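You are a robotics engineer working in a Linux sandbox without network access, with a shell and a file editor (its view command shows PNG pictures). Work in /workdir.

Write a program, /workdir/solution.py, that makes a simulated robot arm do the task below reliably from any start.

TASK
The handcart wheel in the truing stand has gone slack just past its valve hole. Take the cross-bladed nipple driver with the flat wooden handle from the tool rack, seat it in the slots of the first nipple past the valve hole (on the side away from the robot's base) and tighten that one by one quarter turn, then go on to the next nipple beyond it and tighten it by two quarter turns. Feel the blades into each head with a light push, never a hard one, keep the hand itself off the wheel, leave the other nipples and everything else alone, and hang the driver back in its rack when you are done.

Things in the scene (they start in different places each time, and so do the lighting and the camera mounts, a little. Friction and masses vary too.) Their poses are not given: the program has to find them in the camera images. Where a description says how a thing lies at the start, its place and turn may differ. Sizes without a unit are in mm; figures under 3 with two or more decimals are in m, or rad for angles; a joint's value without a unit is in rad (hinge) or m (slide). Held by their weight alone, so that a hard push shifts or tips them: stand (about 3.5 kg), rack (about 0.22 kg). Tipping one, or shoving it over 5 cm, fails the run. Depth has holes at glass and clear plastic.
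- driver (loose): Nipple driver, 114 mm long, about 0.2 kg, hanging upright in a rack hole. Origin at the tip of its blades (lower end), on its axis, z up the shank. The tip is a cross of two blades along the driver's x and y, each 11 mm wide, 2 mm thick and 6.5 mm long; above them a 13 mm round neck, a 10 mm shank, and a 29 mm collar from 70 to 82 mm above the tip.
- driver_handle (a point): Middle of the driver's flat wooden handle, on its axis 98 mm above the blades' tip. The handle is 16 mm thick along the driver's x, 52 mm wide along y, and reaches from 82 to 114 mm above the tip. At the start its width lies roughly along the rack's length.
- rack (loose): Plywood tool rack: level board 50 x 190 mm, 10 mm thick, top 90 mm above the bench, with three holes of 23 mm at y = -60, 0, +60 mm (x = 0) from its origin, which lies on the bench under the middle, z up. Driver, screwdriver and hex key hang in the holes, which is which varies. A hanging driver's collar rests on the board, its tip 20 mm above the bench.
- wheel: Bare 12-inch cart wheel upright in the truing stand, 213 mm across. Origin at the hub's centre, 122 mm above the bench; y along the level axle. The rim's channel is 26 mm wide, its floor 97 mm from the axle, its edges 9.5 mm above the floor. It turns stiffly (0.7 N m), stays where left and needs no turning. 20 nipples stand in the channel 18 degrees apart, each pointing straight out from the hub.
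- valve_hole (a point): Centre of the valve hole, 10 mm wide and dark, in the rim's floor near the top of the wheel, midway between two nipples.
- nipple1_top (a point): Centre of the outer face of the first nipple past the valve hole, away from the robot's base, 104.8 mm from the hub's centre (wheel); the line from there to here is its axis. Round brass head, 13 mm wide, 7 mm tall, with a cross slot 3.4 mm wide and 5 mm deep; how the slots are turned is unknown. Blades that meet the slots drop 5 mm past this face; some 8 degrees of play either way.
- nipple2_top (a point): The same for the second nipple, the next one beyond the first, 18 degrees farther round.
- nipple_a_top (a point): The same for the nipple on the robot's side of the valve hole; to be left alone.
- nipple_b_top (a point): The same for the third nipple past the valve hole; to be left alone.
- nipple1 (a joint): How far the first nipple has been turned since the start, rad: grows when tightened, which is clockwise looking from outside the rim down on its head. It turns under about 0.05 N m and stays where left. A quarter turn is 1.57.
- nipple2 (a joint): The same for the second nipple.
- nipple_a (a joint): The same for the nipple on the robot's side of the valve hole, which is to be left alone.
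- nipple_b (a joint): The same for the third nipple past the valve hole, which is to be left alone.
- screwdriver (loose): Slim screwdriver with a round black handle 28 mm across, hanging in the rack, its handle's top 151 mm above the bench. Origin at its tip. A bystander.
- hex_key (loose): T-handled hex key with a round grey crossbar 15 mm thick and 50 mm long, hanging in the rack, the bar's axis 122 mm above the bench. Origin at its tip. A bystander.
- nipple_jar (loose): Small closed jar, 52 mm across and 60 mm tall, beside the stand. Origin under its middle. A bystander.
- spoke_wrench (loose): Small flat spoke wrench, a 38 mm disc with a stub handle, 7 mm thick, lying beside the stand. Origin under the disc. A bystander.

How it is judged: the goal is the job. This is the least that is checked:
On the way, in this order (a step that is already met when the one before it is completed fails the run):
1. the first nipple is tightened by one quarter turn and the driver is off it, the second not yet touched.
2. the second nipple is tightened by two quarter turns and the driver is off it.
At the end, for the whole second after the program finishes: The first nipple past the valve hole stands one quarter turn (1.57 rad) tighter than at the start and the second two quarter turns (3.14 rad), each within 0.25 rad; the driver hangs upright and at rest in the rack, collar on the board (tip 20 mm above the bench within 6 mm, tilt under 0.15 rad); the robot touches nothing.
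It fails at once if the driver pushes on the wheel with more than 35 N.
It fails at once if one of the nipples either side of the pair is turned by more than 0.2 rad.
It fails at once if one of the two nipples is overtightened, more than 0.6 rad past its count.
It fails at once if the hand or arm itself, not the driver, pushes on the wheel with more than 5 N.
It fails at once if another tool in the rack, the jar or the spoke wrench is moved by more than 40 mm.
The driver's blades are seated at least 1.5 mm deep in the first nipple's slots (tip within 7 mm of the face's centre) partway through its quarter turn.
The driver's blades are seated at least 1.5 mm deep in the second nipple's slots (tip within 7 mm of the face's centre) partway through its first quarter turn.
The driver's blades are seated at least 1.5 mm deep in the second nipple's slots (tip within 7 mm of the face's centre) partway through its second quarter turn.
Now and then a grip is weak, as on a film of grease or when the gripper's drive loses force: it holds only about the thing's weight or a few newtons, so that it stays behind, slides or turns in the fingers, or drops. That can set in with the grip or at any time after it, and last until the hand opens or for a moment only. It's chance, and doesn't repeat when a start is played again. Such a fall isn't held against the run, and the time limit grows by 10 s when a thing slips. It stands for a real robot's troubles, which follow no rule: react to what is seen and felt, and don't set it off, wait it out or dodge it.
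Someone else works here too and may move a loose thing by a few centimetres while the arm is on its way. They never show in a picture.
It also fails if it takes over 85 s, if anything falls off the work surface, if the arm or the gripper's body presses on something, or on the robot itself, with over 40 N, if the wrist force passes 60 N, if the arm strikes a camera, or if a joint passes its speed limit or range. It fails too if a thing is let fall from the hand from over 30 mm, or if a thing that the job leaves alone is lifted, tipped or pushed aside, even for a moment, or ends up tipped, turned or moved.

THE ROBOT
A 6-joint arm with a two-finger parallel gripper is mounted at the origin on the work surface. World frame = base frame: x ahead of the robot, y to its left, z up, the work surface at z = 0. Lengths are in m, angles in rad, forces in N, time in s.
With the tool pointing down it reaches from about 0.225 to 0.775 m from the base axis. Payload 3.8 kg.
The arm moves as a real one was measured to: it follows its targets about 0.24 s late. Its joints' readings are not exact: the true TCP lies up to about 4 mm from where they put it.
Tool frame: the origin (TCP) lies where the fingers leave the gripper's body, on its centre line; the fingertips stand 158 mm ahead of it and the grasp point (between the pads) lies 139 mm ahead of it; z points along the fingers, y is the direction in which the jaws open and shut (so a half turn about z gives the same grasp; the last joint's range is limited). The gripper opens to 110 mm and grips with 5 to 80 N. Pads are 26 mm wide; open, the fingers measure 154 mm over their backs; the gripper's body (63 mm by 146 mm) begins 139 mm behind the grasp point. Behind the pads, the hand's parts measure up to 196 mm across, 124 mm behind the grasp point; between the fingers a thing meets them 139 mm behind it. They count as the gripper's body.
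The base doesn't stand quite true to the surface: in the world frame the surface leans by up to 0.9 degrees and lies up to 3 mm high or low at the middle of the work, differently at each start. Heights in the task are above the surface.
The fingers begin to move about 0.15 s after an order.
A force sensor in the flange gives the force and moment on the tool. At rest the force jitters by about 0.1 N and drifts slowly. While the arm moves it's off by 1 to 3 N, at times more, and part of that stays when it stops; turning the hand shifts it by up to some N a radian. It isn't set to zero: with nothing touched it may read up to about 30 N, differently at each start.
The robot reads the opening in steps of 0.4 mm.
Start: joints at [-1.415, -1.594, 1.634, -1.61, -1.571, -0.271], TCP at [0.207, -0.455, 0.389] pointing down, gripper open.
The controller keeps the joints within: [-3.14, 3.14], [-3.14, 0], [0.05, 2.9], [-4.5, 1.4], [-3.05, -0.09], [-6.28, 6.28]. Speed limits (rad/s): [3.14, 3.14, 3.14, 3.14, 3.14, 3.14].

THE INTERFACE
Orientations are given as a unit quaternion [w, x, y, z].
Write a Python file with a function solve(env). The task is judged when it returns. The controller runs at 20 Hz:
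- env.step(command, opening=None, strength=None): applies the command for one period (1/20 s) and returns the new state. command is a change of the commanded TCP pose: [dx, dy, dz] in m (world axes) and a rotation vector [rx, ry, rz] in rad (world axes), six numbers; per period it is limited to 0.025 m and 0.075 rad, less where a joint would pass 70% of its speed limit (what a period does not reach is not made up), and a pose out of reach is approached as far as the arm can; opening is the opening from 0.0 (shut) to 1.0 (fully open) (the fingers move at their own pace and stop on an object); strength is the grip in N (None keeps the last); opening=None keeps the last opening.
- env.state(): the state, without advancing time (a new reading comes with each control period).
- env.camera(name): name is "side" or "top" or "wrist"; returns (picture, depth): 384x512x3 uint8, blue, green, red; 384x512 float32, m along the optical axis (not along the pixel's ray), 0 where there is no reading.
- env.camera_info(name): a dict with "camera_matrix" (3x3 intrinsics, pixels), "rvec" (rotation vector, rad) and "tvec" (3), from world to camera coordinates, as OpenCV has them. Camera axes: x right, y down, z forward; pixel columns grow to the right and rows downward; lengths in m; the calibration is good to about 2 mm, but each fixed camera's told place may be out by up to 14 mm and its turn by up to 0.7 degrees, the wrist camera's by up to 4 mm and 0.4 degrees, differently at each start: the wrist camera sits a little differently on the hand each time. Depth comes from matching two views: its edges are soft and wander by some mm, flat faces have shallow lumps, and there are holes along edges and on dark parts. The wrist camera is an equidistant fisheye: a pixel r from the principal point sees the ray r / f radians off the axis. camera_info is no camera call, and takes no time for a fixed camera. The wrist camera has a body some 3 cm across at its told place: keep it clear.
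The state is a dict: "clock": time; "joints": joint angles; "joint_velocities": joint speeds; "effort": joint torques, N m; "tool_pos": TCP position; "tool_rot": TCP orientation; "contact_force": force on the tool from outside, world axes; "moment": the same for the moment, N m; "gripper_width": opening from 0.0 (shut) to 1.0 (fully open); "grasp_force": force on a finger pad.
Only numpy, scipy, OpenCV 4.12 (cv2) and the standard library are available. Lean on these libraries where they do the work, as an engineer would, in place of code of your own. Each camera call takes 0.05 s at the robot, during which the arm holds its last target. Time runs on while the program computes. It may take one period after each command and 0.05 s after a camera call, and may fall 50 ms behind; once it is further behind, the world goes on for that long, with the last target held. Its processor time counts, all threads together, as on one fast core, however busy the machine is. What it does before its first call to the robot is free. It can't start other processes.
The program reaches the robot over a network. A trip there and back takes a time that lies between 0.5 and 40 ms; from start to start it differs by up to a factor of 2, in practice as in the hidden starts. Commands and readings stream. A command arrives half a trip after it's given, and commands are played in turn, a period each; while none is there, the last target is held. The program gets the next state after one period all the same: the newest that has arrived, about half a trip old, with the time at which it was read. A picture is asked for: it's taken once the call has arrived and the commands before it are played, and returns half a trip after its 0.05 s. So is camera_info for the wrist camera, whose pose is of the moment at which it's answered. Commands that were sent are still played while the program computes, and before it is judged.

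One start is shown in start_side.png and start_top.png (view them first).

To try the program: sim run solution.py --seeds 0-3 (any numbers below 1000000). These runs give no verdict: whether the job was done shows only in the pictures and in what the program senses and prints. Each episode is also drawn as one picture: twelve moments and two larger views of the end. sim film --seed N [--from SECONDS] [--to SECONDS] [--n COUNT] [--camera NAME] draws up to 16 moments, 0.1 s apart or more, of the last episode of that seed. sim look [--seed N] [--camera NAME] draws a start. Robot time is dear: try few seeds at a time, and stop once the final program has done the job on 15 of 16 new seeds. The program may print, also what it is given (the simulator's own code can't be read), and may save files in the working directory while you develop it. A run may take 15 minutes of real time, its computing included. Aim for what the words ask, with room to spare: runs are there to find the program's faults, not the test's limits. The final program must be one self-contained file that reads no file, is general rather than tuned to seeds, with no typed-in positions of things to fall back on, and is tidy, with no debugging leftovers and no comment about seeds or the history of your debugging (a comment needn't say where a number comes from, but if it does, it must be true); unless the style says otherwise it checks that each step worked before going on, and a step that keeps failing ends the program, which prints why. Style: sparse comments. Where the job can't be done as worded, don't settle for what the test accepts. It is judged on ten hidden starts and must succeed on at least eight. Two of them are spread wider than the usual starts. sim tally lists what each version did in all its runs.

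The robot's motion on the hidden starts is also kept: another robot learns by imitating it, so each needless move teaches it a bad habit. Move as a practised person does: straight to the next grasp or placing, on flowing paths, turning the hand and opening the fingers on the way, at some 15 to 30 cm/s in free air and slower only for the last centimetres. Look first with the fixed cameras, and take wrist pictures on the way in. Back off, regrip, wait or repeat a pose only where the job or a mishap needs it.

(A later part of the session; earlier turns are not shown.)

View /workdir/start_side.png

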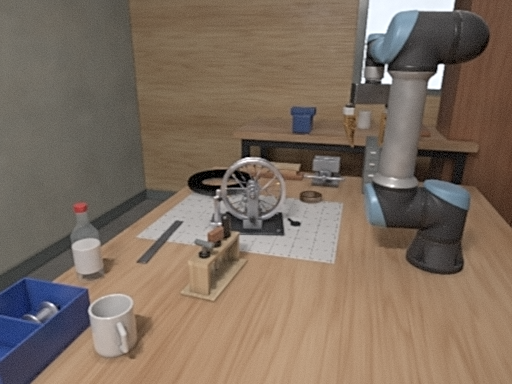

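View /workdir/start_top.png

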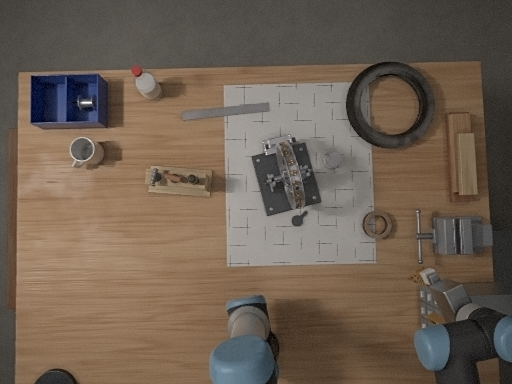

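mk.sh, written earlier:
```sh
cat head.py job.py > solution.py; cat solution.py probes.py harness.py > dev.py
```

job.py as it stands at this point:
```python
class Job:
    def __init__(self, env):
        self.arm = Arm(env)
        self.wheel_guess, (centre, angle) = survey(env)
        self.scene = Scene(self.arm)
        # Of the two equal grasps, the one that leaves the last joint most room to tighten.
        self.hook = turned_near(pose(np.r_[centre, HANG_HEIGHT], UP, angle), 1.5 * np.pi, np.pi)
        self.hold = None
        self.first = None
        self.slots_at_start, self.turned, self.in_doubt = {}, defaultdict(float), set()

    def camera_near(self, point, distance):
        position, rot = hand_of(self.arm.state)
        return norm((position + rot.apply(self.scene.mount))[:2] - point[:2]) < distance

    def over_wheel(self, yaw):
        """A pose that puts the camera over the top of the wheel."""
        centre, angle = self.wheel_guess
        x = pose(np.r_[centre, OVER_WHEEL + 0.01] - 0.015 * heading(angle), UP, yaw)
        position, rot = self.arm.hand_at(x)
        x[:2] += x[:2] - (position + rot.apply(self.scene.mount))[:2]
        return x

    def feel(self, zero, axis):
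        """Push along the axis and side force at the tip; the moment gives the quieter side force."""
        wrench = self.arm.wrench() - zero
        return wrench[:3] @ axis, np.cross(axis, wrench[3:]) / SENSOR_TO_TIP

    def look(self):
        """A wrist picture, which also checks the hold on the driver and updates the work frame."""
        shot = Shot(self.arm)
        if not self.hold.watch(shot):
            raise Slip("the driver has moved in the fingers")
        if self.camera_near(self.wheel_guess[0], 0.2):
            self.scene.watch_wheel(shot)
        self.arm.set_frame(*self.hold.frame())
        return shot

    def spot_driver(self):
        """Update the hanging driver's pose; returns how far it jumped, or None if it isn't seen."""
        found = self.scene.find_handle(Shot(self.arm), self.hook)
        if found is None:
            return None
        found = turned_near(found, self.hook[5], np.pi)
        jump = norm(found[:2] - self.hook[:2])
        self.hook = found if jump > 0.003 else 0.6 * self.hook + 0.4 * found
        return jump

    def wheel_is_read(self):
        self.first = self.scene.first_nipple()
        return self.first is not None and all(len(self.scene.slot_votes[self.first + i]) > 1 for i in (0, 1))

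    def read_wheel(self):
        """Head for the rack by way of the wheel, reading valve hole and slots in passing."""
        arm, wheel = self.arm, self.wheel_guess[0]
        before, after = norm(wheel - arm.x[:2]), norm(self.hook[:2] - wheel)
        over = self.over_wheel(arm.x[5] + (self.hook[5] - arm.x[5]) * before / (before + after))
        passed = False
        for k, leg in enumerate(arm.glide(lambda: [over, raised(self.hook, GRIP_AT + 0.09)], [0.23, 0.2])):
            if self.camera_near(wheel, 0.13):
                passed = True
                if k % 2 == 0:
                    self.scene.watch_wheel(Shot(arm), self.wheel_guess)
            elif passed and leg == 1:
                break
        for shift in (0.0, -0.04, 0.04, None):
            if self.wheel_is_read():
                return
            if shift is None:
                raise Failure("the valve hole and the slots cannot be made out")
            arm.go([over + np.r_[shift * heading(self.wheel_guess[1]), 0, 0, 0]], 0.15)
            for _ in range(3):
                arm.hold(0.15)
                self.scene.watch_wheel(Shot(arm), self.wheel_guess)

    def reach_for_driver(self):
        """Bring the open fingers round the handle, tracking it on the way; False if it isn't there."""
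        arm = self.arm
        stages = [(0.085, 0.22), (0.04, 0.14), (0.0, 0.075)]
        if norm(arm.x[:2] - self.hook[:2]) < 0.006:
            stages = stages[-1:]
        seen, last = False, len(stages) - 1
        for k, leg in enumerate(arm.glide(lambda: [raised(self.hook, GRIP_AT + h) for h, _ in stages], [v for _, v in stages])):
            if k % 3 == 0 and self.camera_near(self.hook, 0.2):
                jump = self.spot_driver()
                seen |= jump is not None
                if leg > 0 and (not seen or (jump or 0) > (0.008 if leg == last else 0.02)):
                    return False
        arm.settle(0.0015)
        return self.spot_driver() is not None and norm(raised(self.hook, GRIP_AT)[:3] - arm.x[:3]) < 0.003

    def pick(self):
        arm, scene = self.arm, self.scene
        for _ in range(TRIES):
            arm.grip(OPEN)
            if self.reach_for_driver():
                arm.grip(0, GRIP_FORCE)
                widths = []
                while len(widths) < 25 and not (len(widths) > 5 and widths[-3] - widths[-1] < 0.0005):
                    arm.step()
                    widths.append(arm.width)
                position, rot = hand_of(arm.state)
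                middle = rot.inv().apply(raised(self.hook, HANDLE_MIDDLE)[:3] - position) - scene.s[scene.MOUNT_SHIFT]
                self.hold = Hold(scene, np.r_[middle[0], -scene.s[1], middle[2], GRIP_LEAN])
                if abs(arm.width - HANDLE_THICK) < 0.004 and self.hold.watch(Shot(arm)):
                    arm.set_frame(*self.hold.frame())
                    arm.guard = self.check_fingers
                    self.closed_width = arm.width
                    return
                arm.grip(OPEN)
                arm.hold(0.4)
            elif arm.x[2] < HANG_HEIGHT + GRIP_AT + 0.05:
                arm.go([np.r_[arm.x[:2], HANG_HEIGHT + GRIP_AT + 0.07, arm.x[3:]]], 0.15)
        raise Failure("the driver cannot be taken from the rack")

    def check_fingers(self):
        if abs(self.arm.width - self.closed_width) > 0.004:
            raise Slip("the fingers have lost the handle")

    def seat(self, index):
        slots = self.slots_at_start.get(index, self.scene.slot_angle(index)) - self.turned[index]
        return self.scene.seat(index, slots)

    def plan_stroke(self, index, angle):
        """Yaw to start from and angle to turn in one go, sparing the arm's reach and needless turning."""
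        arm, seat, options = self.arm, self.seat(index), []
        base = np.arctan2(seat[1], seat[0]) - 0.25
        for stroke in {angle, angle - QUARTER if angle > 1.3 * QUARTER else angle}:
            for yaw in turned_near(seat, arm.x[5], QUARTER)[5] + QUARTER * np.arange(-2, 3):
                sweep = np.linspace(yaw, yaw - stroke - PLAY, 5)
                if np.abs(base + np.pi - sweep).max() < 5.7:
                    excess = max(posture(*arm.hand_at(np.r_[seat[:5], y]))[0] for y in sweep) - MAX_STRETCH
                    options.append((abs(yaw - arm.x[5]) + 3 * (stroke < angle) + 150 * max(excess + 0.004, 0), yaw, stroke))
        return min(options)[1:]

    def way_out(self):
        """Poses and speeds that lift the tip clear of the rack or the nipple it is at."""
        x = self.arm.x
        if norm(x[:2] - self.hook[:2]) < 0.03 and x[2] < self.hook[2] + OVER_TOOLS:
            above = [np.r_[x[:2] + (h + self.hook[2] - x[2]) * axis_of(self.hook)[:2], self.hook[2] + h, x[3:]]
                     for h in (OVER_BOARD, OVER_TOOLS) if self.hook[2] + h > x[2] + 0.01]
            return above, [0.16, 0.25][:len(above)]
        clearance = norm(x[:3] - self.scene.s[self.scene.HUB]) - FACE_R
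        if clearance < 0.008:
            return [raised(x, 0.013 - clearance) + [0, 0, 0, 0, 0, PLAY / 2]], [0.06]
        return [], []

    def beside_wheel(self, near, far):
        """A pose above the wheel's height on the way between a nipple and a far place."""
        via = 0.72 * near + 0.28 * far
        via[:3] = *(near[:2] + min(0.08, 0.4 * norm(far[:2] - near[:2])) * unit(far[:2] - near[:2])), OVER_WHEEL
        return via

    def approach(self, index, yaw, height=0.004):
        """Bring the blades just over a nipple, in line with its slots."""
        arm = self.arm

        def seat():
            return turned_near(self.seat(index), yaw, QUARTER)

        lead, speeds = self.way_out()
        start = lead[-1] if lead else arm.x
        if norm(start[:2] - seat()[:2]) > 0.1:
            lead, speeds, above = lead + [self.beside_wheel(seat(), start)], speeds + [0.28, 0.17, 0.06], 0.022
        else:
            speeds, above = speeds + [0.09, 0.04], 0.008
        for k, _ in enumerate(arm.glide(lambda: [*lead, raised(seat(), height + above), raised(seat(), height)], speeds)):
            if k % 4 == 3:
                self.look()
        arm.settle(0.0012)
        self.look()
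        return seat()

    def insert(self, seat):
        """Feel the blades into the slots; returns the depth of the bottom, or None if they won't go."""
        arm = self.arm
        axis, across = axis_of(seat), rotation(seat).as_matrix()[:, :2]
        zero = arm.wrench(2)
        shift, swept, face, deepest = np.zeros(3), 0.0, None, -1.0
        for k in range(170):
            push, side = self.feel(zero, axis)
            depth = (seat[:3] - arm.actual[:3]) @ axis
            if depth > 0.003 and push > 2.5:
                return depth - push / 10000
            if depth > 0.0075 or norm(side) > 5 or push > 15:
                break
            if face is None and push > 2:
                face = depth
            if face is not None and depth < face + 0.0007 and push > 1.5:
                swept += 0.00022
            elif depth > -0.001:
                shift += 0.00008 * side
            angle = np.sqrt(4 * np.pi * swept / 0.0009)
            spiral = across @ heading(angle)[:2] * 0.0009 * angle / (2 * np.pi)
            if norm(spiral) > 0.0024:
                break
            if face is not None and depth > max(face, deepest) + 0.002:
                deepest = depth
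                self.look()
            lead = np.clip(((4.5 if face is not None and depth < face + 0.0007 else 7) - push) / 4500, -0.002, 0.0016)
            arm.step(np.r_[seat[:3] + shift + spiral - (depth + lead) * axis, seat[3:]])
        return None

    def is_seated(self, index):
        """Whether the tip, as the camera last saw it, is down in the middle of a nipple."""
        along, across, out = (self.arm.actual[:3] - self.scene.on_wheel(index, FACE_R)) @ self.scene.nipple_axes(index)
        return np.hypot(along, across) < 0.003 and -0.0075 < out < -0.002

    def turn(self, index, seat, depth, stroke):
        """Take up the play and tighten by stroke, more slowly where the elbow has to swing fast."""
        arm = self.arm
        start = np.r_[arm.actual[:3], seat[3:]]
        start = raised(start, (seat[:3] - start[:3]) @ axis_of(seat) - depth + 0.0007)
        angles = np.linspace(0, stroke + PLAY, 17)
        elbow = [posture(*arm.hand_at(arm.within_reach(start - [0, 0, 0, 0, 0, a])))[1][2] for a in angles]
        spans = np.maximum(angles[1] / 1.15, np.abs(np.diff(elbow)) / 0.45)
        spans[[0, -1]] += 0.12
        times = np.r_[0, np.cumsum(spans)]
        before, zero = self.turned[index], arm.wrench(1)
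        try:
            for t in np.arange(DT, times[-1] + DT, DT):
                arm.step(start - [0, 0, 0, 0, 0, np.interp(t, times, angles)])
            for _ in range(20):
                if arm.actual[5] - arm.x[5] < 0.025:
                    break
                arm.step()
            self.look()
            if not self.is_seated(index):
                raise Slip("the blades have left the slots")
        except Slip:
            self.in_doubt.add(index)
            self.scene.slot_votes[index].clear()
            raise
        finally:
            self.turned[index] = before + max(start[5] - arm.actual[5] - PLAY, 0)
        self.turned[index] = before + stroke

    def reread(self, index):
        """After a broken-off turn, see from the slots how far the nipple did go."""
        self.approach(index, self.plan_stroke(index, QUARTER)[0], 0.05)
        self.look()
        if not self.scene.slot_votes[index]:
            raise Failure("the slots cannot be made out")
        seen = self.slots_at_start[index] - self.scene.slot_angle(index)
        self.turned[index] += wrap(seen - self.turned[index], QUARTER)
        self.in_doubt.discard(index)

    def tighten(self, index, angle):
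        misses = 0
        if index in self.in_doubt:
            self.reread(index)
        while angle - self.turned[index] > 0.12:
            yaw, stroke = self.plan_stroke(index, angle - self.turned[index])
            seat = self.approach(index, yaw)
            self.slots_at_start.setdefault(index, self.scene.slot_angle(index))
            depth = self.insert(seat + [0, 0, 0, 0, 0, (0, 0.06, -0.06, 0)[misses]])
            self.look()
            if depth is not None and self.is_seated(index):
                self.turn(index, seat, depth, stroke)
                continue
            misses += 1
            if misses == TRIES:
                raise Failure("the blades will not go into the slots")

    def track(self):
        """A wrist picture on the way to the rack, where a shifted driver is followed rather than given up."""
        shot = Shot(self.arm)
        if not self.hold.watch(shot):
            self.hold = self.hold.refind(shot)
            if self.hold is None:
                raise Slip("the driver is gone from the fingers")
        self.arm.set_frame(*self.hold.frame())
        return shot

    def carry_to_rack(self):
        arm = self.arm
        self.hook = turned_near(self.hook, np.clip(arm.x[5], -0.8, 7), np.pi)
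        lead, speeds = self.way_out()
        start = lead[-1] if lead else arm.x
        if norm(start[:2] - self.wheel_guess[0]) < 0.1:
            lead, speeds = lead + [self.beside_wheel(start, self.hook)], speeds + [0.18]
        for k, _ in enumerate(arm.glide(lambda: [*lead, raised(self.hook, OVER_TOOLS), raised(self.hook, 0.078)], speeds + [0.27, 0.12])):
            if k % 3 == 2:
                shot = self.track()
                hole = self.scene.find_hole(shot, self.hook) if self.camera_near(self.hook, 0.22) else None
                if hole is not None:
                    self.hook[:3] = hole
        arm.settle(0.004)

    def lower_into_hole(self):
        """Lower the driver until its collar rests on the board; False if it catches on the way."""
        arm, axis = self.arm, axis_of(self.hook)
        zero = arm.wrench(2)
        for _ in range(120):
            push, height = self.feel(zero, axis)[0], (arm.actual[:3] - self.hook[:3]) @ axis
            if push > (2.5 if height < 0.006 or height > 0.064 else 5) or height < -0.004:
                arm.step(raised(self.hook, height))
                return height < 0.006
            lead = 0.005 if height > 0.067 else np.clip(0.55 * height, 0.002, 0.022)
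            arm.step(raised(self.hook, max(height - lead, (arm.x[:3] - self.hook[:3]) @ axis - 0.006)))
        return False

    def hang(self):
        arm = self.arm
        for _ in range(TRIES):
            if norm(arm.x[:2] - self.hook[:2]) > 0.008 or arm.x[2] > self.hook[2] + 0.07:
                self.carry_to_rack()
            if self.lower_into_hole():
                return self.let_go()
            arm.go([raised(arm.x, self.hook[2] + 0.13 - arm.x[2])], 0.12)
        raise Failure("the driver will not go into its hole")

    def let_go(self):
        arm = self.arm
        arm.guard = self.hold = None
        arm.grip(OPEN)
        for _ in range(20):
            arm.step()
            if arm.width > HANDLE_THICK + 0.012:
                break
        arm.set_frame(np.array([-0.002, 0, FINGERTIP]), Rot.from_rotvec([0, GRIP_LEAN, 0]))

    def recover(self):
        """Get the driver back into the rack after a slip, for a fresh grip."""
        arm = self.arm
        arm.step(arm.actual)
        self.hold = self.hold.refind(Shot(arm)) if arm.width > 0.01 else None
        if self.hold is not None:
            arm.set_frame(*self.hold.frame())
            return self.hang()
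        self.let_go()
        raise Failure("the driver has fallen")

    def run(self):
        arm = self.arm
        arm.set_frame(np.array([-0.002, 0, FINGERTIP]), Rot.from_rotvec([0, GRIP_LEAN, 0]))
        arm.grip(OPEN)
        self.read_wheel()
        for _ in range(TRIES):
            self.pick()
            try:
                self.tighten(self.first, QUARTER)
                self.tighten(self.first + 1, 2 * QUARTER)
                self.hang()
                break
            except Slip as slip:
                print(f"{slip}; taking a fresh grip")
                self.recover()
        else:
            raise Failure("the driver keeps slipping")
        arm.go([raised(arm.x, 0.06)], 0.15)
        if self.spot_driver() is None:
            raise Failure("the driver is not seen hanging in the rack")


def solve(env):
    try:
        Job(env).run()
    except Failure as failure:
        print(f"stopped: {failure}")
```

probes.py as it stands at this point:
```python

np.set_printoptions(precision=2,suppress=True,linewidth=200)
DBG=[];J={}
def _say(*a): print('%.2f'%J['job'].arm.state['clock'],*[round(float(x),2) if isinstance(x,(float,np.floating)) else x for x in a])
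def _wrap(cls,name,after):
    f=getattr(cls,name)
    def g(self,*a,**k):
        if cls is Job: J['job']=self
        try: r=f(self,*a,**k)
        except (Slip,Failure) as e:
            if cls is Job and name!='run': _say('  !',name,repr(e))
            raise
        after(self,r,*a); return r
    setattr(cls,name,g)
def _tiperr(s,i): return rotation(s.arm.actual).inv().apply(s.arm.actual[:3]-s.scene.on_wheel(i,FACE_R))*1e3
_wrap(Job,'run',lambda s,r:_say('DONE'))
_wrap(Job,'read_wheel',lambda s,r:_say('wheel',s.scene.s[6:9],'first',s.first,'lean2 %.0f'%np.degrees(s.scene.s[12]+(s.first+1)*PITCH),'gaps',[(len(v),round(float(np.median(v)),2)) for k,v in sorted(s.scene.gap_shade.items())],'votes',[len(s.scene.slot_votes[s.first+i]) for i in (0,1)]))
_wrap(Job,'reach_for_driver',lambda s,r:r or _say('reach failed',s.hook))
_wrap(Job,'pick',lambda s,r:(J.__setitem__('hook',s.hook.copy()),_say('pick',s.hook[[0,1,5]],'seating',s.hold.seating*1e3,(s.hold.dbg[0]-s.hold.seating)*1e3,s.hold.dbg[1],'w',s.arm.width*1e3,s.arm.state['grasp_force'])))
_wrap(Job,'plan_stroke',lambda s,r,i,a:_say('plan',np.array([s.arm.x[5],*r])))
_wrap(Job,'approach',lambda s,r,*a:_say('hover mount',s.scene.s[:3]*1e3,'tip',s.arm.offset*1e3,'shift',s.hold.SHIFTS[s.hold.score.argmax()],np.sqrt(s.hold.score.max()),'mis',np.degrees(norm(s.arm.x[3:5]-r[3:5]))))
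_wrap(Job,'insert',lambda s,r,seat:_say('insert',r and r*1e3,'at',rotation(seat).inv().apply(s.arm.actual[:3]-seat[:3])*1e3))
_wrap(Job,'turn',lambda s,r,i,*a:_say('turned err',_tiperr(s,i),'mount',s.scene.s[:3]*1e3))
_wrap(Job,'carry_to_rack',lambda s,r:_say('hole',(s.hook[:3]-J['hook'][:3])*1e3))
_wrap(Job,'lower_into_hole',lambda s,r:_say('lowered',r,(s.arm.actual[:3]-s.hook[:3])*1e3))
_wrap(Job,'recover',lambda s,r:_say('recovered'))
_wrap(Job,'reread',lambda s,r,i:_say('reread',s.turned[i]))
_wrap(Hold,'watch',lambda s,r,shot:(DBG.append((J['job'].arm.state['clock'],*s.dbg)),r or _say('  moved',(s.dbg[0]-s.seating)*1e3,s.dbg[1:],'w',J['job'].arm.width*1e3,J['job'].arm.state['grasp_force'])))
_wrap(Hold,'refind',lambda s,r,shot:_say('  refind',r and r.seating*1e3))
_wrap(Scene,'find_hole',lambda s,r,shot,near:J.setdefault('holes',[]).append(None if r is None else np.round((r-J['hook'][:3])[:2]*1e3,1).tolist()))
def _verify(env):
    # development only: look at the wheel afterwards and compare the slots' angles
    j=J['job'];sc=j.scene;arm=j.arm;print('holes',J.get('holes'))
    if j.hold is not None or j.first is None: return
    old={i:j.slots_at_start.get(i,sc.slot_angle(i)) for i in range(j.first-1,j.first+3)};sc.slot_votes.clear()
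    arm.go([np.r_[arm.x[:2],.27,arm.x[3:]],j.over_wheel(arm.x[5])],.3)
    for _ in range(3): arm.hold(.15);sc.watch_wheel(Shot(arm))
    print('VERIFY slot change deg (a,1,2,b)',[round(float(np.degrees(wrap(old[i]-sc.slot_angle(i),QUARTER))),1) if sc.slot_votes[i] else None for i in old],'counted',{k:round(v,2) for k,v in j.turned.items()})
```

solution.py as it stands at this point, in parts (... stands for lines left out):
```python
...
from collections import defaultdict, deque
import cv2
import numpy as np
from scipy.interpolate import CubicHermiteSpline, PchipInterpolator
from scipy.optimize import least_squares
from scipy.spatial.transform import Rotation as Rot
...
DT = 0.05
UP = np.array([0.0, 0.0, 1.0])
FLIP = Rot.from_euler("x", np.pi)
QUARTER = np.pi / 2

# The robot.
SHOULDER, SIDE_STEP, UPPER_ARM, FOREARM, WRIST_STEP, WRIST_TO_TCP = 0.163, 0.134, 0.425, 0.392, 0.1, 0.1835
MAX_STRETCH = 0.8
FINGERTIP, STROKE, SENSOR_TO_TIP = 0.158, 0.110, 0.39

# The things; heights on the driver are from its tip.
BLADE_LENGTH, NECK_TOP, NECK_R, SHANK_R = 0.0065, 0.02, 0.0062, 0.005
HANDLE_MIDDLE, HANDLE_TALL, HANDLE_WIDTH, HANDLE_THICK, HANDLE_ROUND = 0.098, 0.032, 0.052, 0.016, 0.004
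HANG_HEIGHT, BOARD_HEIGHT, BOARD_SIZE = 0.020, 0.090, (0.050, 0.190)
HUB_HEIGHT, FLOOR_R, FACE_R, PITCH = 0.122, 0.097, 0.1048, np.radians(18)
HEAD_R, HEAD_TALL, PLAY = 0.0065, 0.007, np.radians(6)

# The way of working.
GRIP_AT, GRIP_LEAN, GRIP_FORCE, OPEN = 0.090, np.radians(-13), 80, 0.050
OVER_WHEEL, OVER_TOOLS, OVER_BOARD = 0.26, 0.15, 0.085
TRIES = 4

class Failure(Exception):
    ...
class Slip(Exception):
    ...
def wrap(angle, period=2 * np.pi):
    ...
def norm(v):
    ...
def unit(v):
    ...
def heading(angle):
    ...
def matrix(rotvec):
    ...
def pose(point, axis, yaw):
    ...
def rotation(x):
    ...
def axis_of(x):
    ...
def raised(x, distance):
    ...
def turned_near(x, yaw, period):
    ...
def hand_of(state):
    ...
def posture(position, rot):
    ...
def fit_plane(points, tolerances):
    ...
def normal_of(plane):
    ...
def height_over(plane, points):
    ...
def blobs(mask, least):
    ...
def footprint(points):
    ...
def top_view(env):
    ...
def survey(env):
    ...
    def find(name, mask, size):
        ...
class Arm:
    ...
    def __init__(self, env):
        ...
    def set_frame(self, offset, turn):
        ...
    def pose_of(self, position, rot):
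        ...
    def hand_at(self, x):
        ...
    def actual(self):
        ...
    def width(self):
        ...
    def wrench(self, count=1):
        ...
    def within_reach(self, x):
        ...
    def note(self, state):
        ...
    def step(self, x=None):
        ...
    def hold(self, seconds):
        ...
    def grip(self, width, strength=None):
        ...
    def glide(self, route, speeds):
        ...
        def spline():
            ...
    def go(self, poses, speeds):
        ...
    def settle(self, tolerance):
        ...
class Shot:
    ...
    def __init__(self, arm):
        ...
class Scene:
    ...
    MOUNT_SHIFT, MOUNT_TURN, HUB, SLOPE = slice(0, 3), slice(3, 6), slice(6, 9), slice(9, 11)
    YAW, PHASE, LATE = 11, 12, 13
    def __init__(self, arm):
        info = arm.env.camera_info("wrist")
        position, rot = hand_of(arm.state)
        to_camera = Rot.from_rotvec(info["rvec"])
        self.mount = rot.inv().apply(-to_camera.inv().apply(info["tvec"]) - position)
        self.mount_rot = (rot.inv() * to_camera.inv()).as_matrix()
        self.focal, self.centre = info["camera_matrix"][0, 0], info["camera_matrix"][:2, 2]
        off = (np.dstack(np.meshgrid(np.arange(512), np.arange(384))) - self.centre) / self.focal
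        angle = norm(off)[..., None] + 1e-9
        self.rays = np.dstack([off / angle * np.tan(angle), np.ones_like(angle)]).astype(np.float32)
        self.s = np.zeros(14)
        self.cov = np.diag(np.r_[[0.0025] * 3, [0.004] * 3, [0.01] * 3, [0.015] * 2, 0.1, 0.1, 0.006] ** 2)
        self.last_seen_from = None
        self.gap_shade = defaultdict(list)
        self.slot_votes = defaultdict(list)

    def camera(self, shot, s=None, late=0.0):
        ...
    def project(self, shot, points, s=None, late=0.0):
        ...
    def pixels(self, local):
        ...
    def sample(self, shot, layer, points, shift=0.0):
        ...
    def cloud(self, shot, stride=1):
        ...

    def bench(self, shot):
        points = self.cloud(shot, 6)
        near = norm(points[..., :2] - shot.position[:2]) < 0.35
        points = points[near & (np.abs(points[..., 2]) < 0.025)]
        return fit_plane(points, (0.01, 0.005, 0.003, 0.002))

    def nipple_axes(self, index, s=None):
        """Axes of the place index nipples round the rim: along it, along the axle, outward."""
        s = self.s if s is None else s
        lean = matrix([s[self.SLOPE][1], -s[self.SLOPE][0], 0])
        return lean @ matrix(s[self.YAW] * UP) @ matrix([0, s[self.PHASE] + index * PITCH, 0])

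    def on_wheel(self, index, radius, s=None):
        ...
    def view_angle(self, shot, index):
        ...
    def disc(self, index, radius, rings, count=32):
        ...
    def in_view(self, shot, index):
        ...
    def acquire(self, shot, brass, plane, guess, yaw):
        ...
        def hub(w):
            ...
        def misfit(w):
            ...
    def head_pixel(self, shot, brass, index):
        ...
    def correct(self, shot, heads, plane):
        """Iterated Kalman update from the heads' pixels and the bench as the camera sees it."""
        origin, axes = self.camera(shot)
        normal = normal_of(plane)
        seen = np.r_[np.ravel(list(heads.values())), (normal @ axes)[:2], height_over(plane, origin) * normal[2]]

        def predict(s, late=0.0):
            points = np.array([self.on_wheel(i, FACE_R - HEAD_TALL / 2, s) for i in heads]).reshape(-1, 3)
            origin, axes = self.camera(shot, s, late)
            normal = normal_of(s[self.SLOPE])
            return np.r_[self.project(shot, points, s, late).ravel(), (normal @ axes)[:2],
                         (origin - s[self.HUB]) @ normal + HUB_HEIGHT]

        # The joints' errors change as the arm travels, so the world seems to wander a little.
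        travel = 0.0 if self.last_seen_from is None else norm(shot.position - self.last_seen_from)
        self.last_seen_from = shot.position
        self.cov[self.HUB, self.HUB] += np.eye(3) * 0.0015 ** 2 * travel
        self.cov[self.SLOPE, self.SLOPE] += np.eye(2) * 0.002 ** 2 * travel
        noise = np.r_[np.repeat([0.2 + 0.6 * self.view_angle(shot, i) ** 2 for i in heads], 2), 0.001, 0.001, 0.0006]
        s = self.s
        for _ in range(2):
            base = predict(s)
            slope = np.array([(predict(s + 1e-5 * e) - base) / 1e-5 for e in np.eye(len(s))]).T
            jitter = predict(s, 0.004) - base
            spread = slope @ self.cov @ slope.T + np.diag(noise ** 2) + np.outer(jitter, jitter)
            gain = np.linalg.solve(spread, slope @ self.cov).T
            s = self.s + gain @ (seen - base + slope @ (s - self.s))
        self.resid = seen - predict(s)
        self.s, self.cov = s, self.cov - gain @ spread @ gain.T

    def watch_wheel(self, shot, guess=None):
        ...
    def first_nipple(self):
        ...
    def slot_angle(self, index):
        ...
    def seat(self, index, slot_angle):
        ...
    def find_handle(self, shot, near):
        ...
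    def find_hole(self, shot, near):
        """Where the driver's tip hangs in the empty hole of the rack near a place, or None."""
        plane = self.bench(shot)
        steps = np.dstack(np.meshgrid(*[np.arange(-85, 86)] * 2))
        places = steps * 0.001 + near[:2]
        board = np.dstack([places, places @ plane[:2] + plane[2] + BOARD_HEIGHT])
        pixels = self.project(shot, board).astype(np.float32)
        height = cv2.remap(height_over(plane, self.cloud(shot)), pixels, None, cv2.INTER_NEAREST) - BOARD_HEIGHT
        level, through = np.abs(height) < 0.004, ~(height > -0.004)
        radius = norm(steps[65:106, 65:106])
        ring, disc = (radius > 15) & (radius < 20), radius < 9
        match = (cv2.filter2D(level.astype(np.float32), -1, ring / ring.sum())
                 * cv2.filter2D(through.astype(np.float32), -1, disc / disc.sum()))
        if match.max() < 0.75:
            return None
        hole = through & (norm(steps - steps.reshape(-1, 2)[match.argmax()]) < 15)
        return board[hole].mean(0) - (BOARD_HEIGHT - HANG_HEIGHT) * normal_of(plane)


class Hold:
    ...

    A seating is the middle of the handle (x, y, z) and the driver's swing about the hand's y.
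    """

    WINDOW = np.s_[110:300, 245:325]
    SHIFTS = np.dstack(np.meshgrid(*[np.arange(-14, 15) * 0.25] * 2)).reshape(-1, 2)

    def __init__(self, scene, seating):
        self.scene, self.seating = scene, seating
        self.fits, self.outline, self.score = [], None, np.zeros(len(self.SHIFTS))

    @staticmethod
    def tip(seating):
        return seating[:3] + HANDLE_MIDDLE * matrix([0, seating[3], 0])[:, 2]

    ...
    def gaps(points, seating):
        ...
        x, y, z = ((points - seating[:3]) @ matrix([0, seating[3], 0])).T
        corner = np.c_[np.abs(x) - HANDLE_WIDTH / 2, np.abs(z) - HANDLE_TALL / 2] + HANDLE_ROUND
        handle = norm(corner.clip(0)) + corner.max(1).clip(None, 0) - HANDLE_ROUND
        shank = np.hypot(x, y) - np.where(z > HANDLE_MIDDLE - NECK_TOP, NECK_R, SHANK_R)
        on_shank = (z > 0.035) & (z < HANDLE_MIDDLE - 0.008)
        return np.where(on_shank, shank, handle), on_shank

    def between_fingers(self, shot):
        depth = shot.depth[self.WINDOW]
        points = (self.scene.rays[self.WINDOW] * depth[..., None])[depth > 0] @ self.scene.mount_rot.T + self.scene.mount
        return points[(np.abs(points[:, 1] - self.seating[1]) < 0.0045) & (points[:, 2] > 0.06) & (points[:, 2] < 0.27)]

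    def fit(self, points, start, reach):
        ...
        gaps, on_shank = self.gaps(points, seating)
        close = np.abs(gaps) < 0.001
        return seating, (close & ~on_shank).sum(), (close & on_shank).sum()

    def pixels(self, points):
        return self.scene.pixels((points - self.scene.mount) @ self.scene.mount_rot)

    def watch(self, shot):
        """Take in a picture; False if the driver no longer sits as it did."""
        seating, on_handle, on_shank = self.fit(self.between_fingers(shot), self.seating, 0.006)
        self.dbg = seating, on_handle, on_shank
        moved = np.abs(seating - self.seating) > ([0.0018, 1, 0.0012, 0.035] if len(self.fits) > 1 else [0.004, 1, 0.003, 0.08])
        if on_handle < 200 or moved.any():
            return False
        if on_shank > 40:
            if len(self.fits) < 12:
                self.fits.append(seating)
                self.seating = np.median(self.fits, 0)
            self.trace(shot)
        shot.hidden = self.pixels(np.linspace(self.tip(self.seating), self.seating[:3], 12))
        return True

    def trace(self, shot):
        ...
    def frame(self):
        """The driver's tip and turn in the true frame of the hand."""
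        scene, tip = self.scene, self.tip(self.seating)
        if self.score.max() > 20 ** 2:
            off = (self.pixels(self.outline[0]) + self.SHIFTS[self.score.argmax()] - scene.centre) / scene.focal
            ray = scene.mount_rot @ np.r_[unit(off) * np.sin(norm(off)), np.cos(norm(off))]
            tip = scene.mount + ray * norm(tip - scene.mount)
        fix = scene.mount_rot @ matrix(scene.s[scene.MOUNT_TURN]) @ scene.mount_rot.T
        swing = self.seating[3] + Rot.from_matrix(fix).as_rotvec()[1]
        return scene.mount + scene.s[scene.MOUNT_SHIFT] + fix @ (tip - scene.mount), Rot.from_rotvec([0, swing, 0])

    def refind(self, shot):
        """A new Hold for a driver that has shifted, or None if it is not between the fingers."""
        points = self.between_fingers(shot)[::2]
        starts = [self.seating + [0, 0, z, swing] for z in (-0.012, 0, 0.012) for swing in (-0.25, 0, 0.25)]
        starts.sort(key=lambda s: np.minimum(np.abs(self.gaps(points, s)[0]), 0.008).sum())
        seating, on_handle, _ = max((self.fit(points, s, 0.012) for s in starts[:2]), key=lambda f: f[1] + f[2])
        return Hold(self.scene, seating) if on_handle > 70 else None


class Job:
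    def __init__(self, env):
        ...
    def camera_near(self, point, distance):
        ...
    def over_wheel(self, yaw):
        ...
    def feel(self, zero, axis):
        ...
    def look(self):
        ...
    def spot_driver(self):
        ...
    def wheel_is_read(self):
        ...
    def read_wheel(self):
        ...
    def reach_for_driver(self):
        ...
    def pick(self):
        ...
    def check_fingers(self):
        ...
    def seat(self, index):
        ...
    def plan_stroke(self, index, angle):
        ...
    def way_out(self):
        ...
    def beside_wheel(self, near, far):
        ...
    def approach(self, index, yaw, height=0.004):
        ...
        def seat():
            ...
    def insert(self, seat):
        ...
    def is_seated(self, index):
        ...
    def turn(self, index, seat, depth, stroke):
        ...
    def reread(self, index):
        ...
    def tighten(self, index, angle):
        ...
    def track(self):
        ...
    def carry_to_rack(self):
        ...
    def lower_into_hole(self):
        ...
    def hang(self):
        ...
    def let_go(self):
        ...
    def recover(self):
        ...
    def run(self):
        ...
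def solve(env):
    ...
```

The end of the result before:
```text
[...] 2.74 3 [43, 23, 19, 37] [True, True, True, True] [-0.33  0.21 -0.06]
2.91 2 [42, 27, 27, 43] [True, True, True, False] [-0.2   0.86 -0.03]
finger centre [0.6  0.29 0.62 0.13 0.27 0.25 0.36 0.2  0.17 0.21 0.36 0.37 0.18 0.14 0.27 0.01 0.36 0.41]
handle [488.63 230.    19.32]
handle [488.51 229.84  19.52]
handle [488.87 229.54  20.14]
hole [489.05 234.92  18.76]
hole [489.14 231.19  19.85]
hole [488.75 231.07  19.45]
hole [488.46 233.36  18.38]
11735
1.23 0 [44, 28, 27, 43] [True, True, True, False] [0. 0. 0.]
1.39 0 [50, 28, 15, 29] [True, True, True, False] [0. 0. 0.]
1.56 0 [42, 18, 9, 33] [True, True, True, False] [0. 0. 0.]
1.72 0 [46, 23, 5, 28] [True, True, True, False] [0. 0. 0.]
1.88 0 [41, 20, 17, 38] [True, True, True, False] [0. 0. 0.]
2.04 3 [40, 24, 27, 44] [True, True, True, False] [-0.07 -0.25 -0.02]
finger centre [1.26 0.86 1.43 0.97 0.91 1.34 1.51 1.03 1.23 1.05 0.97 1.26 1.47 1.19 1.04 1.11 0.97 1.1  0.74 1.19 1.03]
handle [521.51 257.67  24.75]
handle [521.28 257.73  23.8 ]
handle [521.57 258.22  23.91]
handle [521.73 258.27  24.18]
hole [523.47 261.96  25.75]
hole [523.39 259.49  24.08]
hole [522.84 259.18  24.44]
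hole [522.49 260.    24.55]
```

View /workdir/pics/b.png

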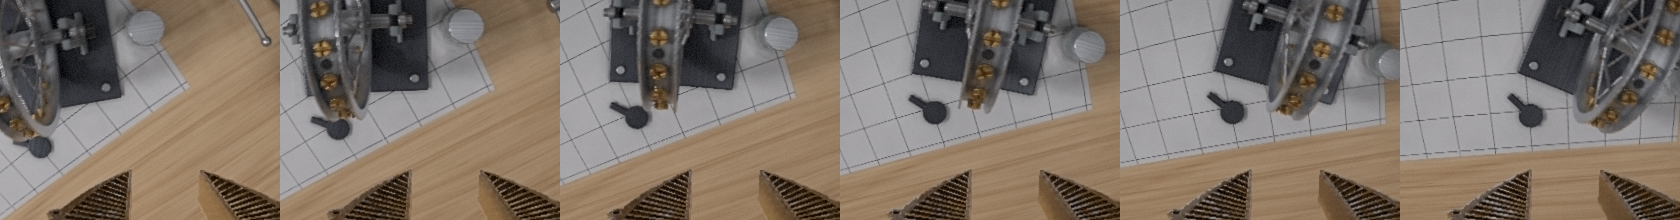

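```bash
cd /workdir; cat > ed.py <<'E'
def sub(path,*pairs):
    s=open(path).read()
    for a,b in zip(pairs[::2],pairs[1::2]):
        assert s.count(a)==1,(s.count(a),a)
        s=s.replace(a,b)
    open(path,'w').write(s)
E
python3 - <<'E'
from ed import sub
sub('head.py',
"HEAD_R, HEAD_TALL, PLAY = 0.0065, 0.007, np.radians(6)","HEAD_R, HEAD_TALL = 0.0065, 0.007\nPLAY = np.radians(12)  # what the hand turns before the nipple follows, give in the grip included",
"        self.last_seen_from = None\n","        self.last_seen_from = self.grip_y = None\n",
"    def nipple_axes(self","""    def centre_on_fingers(self, shot):
        \"\"\"The open fingers stand evenly about the hand's middle, which tells how far aside the camera is.\"\"\"
        points = (self.rays[190:] * shot.depth[190:, :, None]).reshape(-1, 3) @ self.mount_rot.T + self.mount
        x, y, z = points.T
        y = y[(np.abs(x + 0.012) < 0.008) & (np.abs(y) > 0.015) & (np.abs(y) < 0.055) & (z > 0.11) & (z < 0.15)]
        if min((y > 0).sum(), (y < 0).sum()) > 20:
            self.grip_y = (np.median(y[y > 0]) + np.median(y[y < 0])) / 2 - FINGER_VIEW_BIAS
            slope = np.zeros(len(self.s))
            slope[1] = 1
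            slope[self.MOUNT_TURN] = np.cross(0.13 * UP - self.mount, [0, 1, 0]) @ self.mount_rot
            gain = self.cov @ slope / (slope @ self.cov @ slope + 0.0006 ** 2)
            self.s = self.s - gain * (self.grip_y + slope @ self.s)
            self.cov = self.cov - np.outer(gain, slope @ self.cov)

    def nipple_axes(self""",
"FINGERTIP, STROKE, SENSOR_TO_TIP = 0.158, 0.110, 0.39","FINGERTIP, STROKE, SENSOR_TO_TIP, FINGER_VIEW_BIAS = 0.158, 0.110, 0.39, 0.0008",
"        self.resid = seen - predict(s)\n","",
"""        hole = through & (norm(steps - steps.reshape(-1, 2)[match.argmax()]) < 15)
        return board[hole].mean(0) - (BOARD_HEIGHT - HANG_HEIGHT) * normal_of(plane)""",
"""        hole = board[through & (norm(steps - steps.reshape(-1, 2)[match.argmax()]) < 15)].mean(0)
        if (norm(shot.hidden - self.project(shot, hole)) < 16).any():
            return None
        return hole - (BOARD_HEIGHT - HANG_HEIGHT) * normal_of(plane)""",
"""    def __init__(self, scene, seating):
        self.scene, self.seating = scene, seating
""","""    def __init__(self, scene, seating, depth_bias=0.0):
        self.scene, self.seating, self.depth_bias = scene, seating, depth_bias
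""",
"""    def watch(self, shot):
        \"\"\"Take in a picture; False""","""    def gauge(self, shot):
        \"\"\"Learn the depth's bias from a picture of the driver hanging at its known height.\"\"\"
        seating = self.fit(self.between_fingers(shot), self.seating, 0.006)[0]
        self.depth_bias = np.clip((seating - self.seating)[:3] @ matrix([0, seating[3], 0])[:, 2], -0.003, 0.003)

    def watch(self, shot):
        \"\"\"Take in a picture; False""",
"""        if self.score.max() > 20 ** 2:
""","""        ray = unit(tip - scene.mount)
        if self.score.max() > 20 ** 2:
""",
"""            tip = scene.mount + ray * norm(tip - scene.mount)
""","""        tip = ray * (norm(tip - scene.mount) - self.depth_bias)
""",
"fix @ (tip - scene.mount), Rot","fix @ tip, Rot",
"Hold(self.scene, seating) if","Hold(self.scene, seating, self.depth_bias) if",
"""    def between_fingers(self""","""    def between_fingers(self""",
"""        return scene.mount + scene.s[scene.MOUNT_SHIFT] + fix""","""        return scene.mount + scene.s[scene.MOUNT_SHIFT] + fix""",
)
sub('job.py',
"""        found = self.scene.find_handle(Shot(self.arm), self.hook)
""","""        self.last_shot = Shot(self.arm)
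        found = self.scene.find_handle(self.last_shot, self.hook)
""",
"        self.hold = None\n        self.first = None\n","        self.hold = self.first = self.last_shot = self.closed_width = None\n",
"""                if k % 2 == 0:
                    self.scene.watch_wheel""","""                if k % 2 == 0:
                    self.scene.watch_wheel""",
"""        arm, scene = self.arm, self.scene
        for _ in range(TRIES):
            arm.grip(OPEN)
            if self.reach_for_driver():
""","""        arm, scene = self.arm, self.scene
        arm.set_frame(np.array([-0.002, 0, FINGERTIP]), Rot.from_rotvec([0, GRIP_LEAN, 0]))
        for _ in range(TRIES):
            if self.reach_for_driver():
                origin, axes = scene.camera(self.last_shot)
                middle = scene.mount + scene.mount_rot @ ((raised(self.hook, HANDLE_MIDDLE)[:3] - origin) @ axes)
                self.hold = Hold(scene, np.r_[middle[0], scene.grip_y, middle[2], GRIP_LEAN])
""",
"""                arm.grip(0, GRIP_FORCE)
                widths = []
""","""                arm.grip(0, GRIP_FORCE)
                arm.step()
                self.hold.gauge(self.last_shot)
                widths = []
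""",
"""                position, rot = hand_of(arm.state)
                middle = rot.inv().apply(raised(self.hook, HANDLE_MIDDLE)[:3] - position) - scene.s[scene.MOUNT_SHIFT]
                self.hold = Hold(scene, np.r_[middle[0], -scene.s[1], middle[2], GRIP_LEAN])
""","",
"len(widths) > 5","len(widths) > 4",
"""        arm = self.arm
        arm.set_frame(np.array([-0.002, 0, FINGERTIP]), Rot.from_rotvec([0, GRIP_LEAN, 0]))
        arm.grip(OPEN)
""","""        arm = self.arm
        arm.grip(OPEN)
""",
"""            if self.camera_near(wheel, 0.13):
                passed = True
""","""            if k >= 13 and self.scene.grip_y is None:
                self.scene.centre_on_fingers(Shot(arm))
            elif self.camera_near(wheel, 0.13):
                passed = True
""",
"""        for shift in (0.0, -0.04, 0.04, None):
""","""        if self.scene.grip_y is None:
            raise Failure("the wrist camera does not show the fingers")
        for shift in (0.0, -0.04, 0.04, None):
""",
"""                face = depth
""","""                # An error of range lies along the camera's line of sight, so it has a sideways part.
                face, sight = depth, unit(hand_of(arm.state)[1].apply(self.scene.mount - arm.offset))
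                shift -= np.clip(depth - 0.0003, -0.002, 0.002) * (sight / (sight @ axis) - axis)
""",
"self.hook[:3] = hole\n","self.hook[:3] += (hole - self.hook[:3]) * (0.5 if norm(hole - self.hook[:3]) < 0.003 else 1)\n",
"np.clip(0.55 * height, 0.002, 0.022)","np.clip(0.7 * height, 0.002, 0.028)",
"PLAY / 2]], [0.06]","PLAY / 3]], [0.06]",
)
sub('probes.py',"s.hold.dbg[1],'w'","s.hold.dbg[1],'bias',s.hold.depth_bias*1e3,'w'")
E
sh mk.sh; sim run dev.py --seeds 2-7 | grep -v -E "drawn|printed|holes"
```

```text
seed 2: ran (33.52 s, 0.2 s of it while the program computed)
  peaks (forces smoothed over 0.04 s; joint_speed as a share of its limit): {'wrist_N': 10.32, 'joint_speed': 0.45}
    2.31 wheel [ 0.45 -0.28  0.12] first -1 lean2 7 gaps [(5, -0.64), (5, 0.23), (5, 0.18)] votes [5, 5]
    5.86 pick [0.52 0.26 4.19] seating [  -1.2     0.03  151.44 -226.89] [-0.54  0.   -0.46 17.79] 707 bias 1.33 w 13.35 79.99
    5.86 plan [4.19 4.28 1.57]
    9.93 hover mount [-1.1  -0.39 -0.72] tip [-25.02  -0.39 244.58] shift [1.   0.75] 73.98 mis 0.05
    12.40 insert 5.4 at [1.07 0.48 5.72]
    14.62 turned err [ 0.31 -0.49  4.76] mount [-0.72 -0.09 -0.64]
    14.62 plan [2.5  2.82 3.14]
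    16.18 hover mount [-1.02 -0.16  0.72] tip [-25.    -0.1  246.04] shift [1.   0.75] 73.98 mis 0.04
    17.88 insert 5.18 at [ 0.1  -0.01  5.44]
    21.50 turned err [-0.86 -0.79  4.7 ] mount [-1.4  -0.45  1.09]
    25.29 hole [ 2.05  2.19 -0.74]
    27.74 lowered True [-0.03 -0.02 -0.58]
    28.70 DONE
    VERIFY slot change deg (a,1,2,b) [-3.4, -0.4, -1.0, 0.3] counted {-1: 1.57, 0: 3.14}
    KEY 11735
seed 3: ran (29.42 s, 0.19 s of it while the program computed)
  peaks (forces smoothed over 0.04 s; joint_speed as a share of its limit): {'wrist_N': 7.09, 'joint_speed': 0.4}
    2.72 wheel [ 0.52 -0.19  0.12] first 0 lean2 12 gaps [(6, -0.65), (6, 0.21), (6, 0.14)] votes [6, 7]
    5.52 pick [0.59 0.07 4.49] seating [  -0.06    1.09  150.98 -226.89] [-0.13  0.   -1.01 45.42] 549 bias 0.46 w 13.35 80.0
    5.52 plan [4.49 4.16 1.57]
    8.60 hover mount [ 1.28 -0.38  0.77] tip [-22.14  -0.3  246.18] shift [0.5 1. ] 50.16 mis 0.15
    10.15 insert 3.96 at [ 0.32 -0.17  4.35]
    12.38 turned err [0.15 0.33 3.5 ] mount [ 1.73 -0.03  0.89]
    12.38 plan [2.37 1.72 3.14]
    14.37 hover mount [ 1.6  -0.04  1.69] tip [-21.93  -0.19 247.08] shift [0.5 1. ] 50.16 mis 0.06
    15.97 insert 4.2 at [-0.03 -0.03  4.71]
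    19.58 turned err [0.21 0.2  3.6 ] mount [ 1.54 -0.    1.78]
    22.28 hole [ 0.39  0.64 -2.03]
    24.53 lowered True [-0.06 -0.04  0.65]
    25.50 DONE
    VERIFY slot change deg (a,1,2,b) [-3.6, -0.6, -0.7, None] counted {0: 1.57, 1: 3.14}
    KEY 27767
seed 4: ran (41.98 s, 0.09 s of it while the program computed)
  peaks (forces smoothed over 0.04 s; joint_speed as a share of its limit): {'wrist_N': 6.66, 'joint_speed': 0.42}
    3.05 wheel [ 0.58 -0.09  0.12] first 0 lean2 9 gaps [(3, 0.05), (7, -0.8), (7, 0.08), (5, 0.05)] votes [7, 7]
    6.13 pick [0.5  0.33 4.47] seating [   1.51    1.11  150.87 -226.89] [-0.68  0.   -1.82 35.69] 574 bias -0.33 w 13.7 80.0
    6.13 plan [4.48 4.33 1.57]
    9.77   moved [ -1.02   0.     3.58 -69.63] (np.int64(209), np.int64(69)) w 14.41 18.83
    9.77   ! approach Slip('the driver has moved in the fingers')
    the driver has moved in the fingers; taking a fresh grip
    9.88   refind [  -2.56    1.11  158.22 -297.91]
    10.52   moved [-0.38  0.    1.21 -0.47] (np.int64(457), np.int64(107)) w 10.89 80.0
    10.52   refind [  -3.26    1.11  160.52 -295.69]
    13.13 hole [1.23 0.52 0.43]
    15.43 lowered True [ 0.   -0.06  0.39]
    15.68 recovered
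    16.89 pick [0.5  0.33 4.47] seating [  -0.37    1.11  151.33 -226.89] [-0.54  0.   -1.94 49.62] 563 bias -0.2 w 12.3 80.0
    16.89 plan [4.47 4.32 1.57]
    20.53 hover mount [ 0.82 -1.25 -0.78] tip [-23.67  -0.75 244.7 ] shift [0.5 0.5] 92.83 mis 0.01
    22.03 insert 4.17 at [0.   0.13 4.53]
    24.26 turned err [-0.    0.4   3.77] mount [ 1.07 -0.86 -1.1 ]
    24.26 plan [2.54 2.43 3.14]
    25.77 hover mount [ 1.71 -0.87 -4.  ] tip [-22.78  -0.28 241.49] shift [0.5 0.5] 92.83 mis 0.45
    27.42 insert 4.32 at [-0.02  0.03  4.8 ]
    31.03 turned err [0.33 0.38 4.08] mount [ 1.83 -0.66 -4.32]
    34.40 hole [0.17 0.31 3.59]
    36.65 lowered True [-0.05 -0.06  0.71]
    37.61 DONE
    VERIFY slot change deg (a,1,2,b) [-1.0, 1.1, -1.1, None] counted {0: 1.57, 1: 3.14}
    KEY 39980
seed 5: ran (49.92 s, 0.25 s of it while the program computed)
  peaks (forces smoothed over 0.04 s; joint_speed as a share of its limit): {'wrist_N': 10.83, 'joint_speed': 0.39}
    3.13 wheel [ 0.48 -0.01  0.12] first -1 lean2 5 gaps [(4, -0.73), (4, 0.1), (4, 0.17)] votes [4, 4]
    5.47 pick [0.49 0.17 4.23] seating [   0.11    0.67  151.22 -226.89] [-0.04  0.   -0.81 25.89] 508 bias 0.65 w 13.35 80.0
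    5.47 plan [4.24 4.84 1.57]
    8.27 hover mount [ 2.25 -0.3   2.08] tip [-25.53  -2.57 247.78] shift [ 3.  -3.5] 25.95 mis 0.13
    12.70 insert 6.11 at [ 2.23 -0.75  6.41]
    14.93   ! turn Slip('the blades have left the slots')
    the blades have left the slots; taking a fresh grip
    15.03   refind [  -0.07    0.67  150.64 -224.12]
    17.81 hole [ 0.85 -0.95 -3.82]
    20.21 lowered True [ 0.04 -0.06 -0.16]
    20.46 recovered
    21.59 pick [0.5  0.17 4.22] seating [  -0.78    0.67  147.27 -226.89] [-0.46  0.   -0.52 10.03] 544 bias 0.45 w 13.7 80.0
    21.59 plan [4.22 4.85 1.57]
    24.45 hover mount [ 1.87 -0.56  2.26] tip [-20.62  -1.45 243.48] shift [1.5  2.75] 26.39 mis 0.1
    24.51 reread 1.59
    24.51 plan [4.85 4.09 3.14]
    26.28 hover mount [ 1.76 -0.77  2.26] tip [-20.    -1.77 243.33] shift [1.75 3.5 ] 35.4 mis 0.06
    31.48 insert None at [-2.33 -1.12 -0.26]
    31.55 plan [4.09 4.09 3.14]
    32.77 hover mount [ 1.75 -0.8   2.17] tip [-20.    -1.79 243.24] shift [1.75 3.5 ] 35.4 mis 0.03
    37.75 insert 4.05 at [0.68 0.8  4.31]
    41.37 turned err [1.75 0.77 2.99] mount [ 2.65 -0.42  1.17]
    43.70 hole [-6.73 -1.98  3.18]
    46.10 lowered True [ 0.07  0.22 -0.35]
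    47.02 DONE
    VERIFY slot change deg (a,1,2,b) [-2.5, 1.9, -0.6, -2.8] counted {-1: np.float64(1.59), 0: 3.14}
    KEY 31653
seed 6: ran (30.52 s, 0.11 s of it while the program computed)
  peaks (forces smoothed over 0.04 s; joint_speed as a share of its limit): {'wrist_N': 6.14, 'joint_speed': 0.41}
    2.52 wheel [ 0.48 -0.22  0.13] first -1 lean2 9 gaps [(2, 0.09), (6, -0.86), (6, 0.06), (5, 0.03)] votes [4, 7]
    5.75 pick [0.69 0.14 4.8 ] seating [  -2.25    0.35  151.38 -226.89] [-1.    0.   -0.19 10.66] 616 bias 1.42 w 13.35 79.99
    5.75 plan [4.8  5.46 1.57]
    9.40 hover mount [1.9  0.36 0.02] tip [-24.28  -1.11 245.2 ] shift [1.5  1.25] 59.08 mis 0.04
    11.05 insert 4.6 at [-0.11  0.05  4.96]
    13.28 turned err [-0.07 -0.01  4.14] mount [ 1.89  0.53 -0.07]
    13.28 plan [3.69 4.38 3.14]
    15.12 hover mount [1.29 0.68 2.38] tip [-24.85  -0.89 247.52] shift [1.5  1.25] 59.08 mis 0.19
    16.72 insert 4.53 at [-0.11 -0.08  4.83]
    20.33 turned err [ 0.21 -0.71  3.9 ] mount [1.29 0.45 2.91]
    23.55 hole [ 0.32 -0.34 -3.59]
    25.80 lowered True [0.05 0.03 0.75]
    26.76 DONE
    VERIFY slot change deg (a,1,2,b) [-2.1, 1.1, 0.7, None] counted {-1: 1.57, 0: 3.14}
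    KEY 4918
seed 7: ran (26.89 s)
  peaks (forces smoothed over 0.04 s; joint_speed as a share of its limit): {'wrist_N': 10.77, 'joint_speed': 0.39}
    3.19 wheel [ 0.66 -0.13  0.12] first -1 lean2 2 gaps [(7, -0.77), (7, 0.06), (7, 0.05)] votes [7, 7]
    6.47 pick [0.45 0.22 4.8 ] seating [   2.82    1.71  150.47 -226.89] [ 0.13  0.   -1.31 17.55] 605 bias -0.17 w 13.35 80.0
    6.47 plan [4.8  4.34 1.57]
    9.97 hover mount [-0.26 -1.92  1.57] tip [-21.45  -0.38 246.75] shift [0.5 0.5] 88.07 mis 0.12
    11.57 insert 4.49 at [-0.02 -0.18  4.8 ]
    13.78 turned err [1.45 1.84 4.04] mount [ 1.24 -1.9   1.1 ]
    13.78 plan [2.55 2.17 3.14]
    14.31   moved [ -0.07   0.     1.9  -26.18] (np.int64(536), np.int64(82)) w 11.95 79.99
    14.31   ! approach Slip('the driver has moved in the fingers')
    the driver has moved in the fingers; taking a fresh grip
    14.42   refind [   2.6     1.71  151.02 -256.9 ]
    17.31 hole [ 0.84 -3.65 -1.24]
    19.56 lowered True [0.09 0.11 0.93]
    19.81 recovered
    25.58   ! pick Failure('the driver cannot be taken from the rack')
    stopped: the driver cannot be taken from the rack
    KEY 25991
6 run
```

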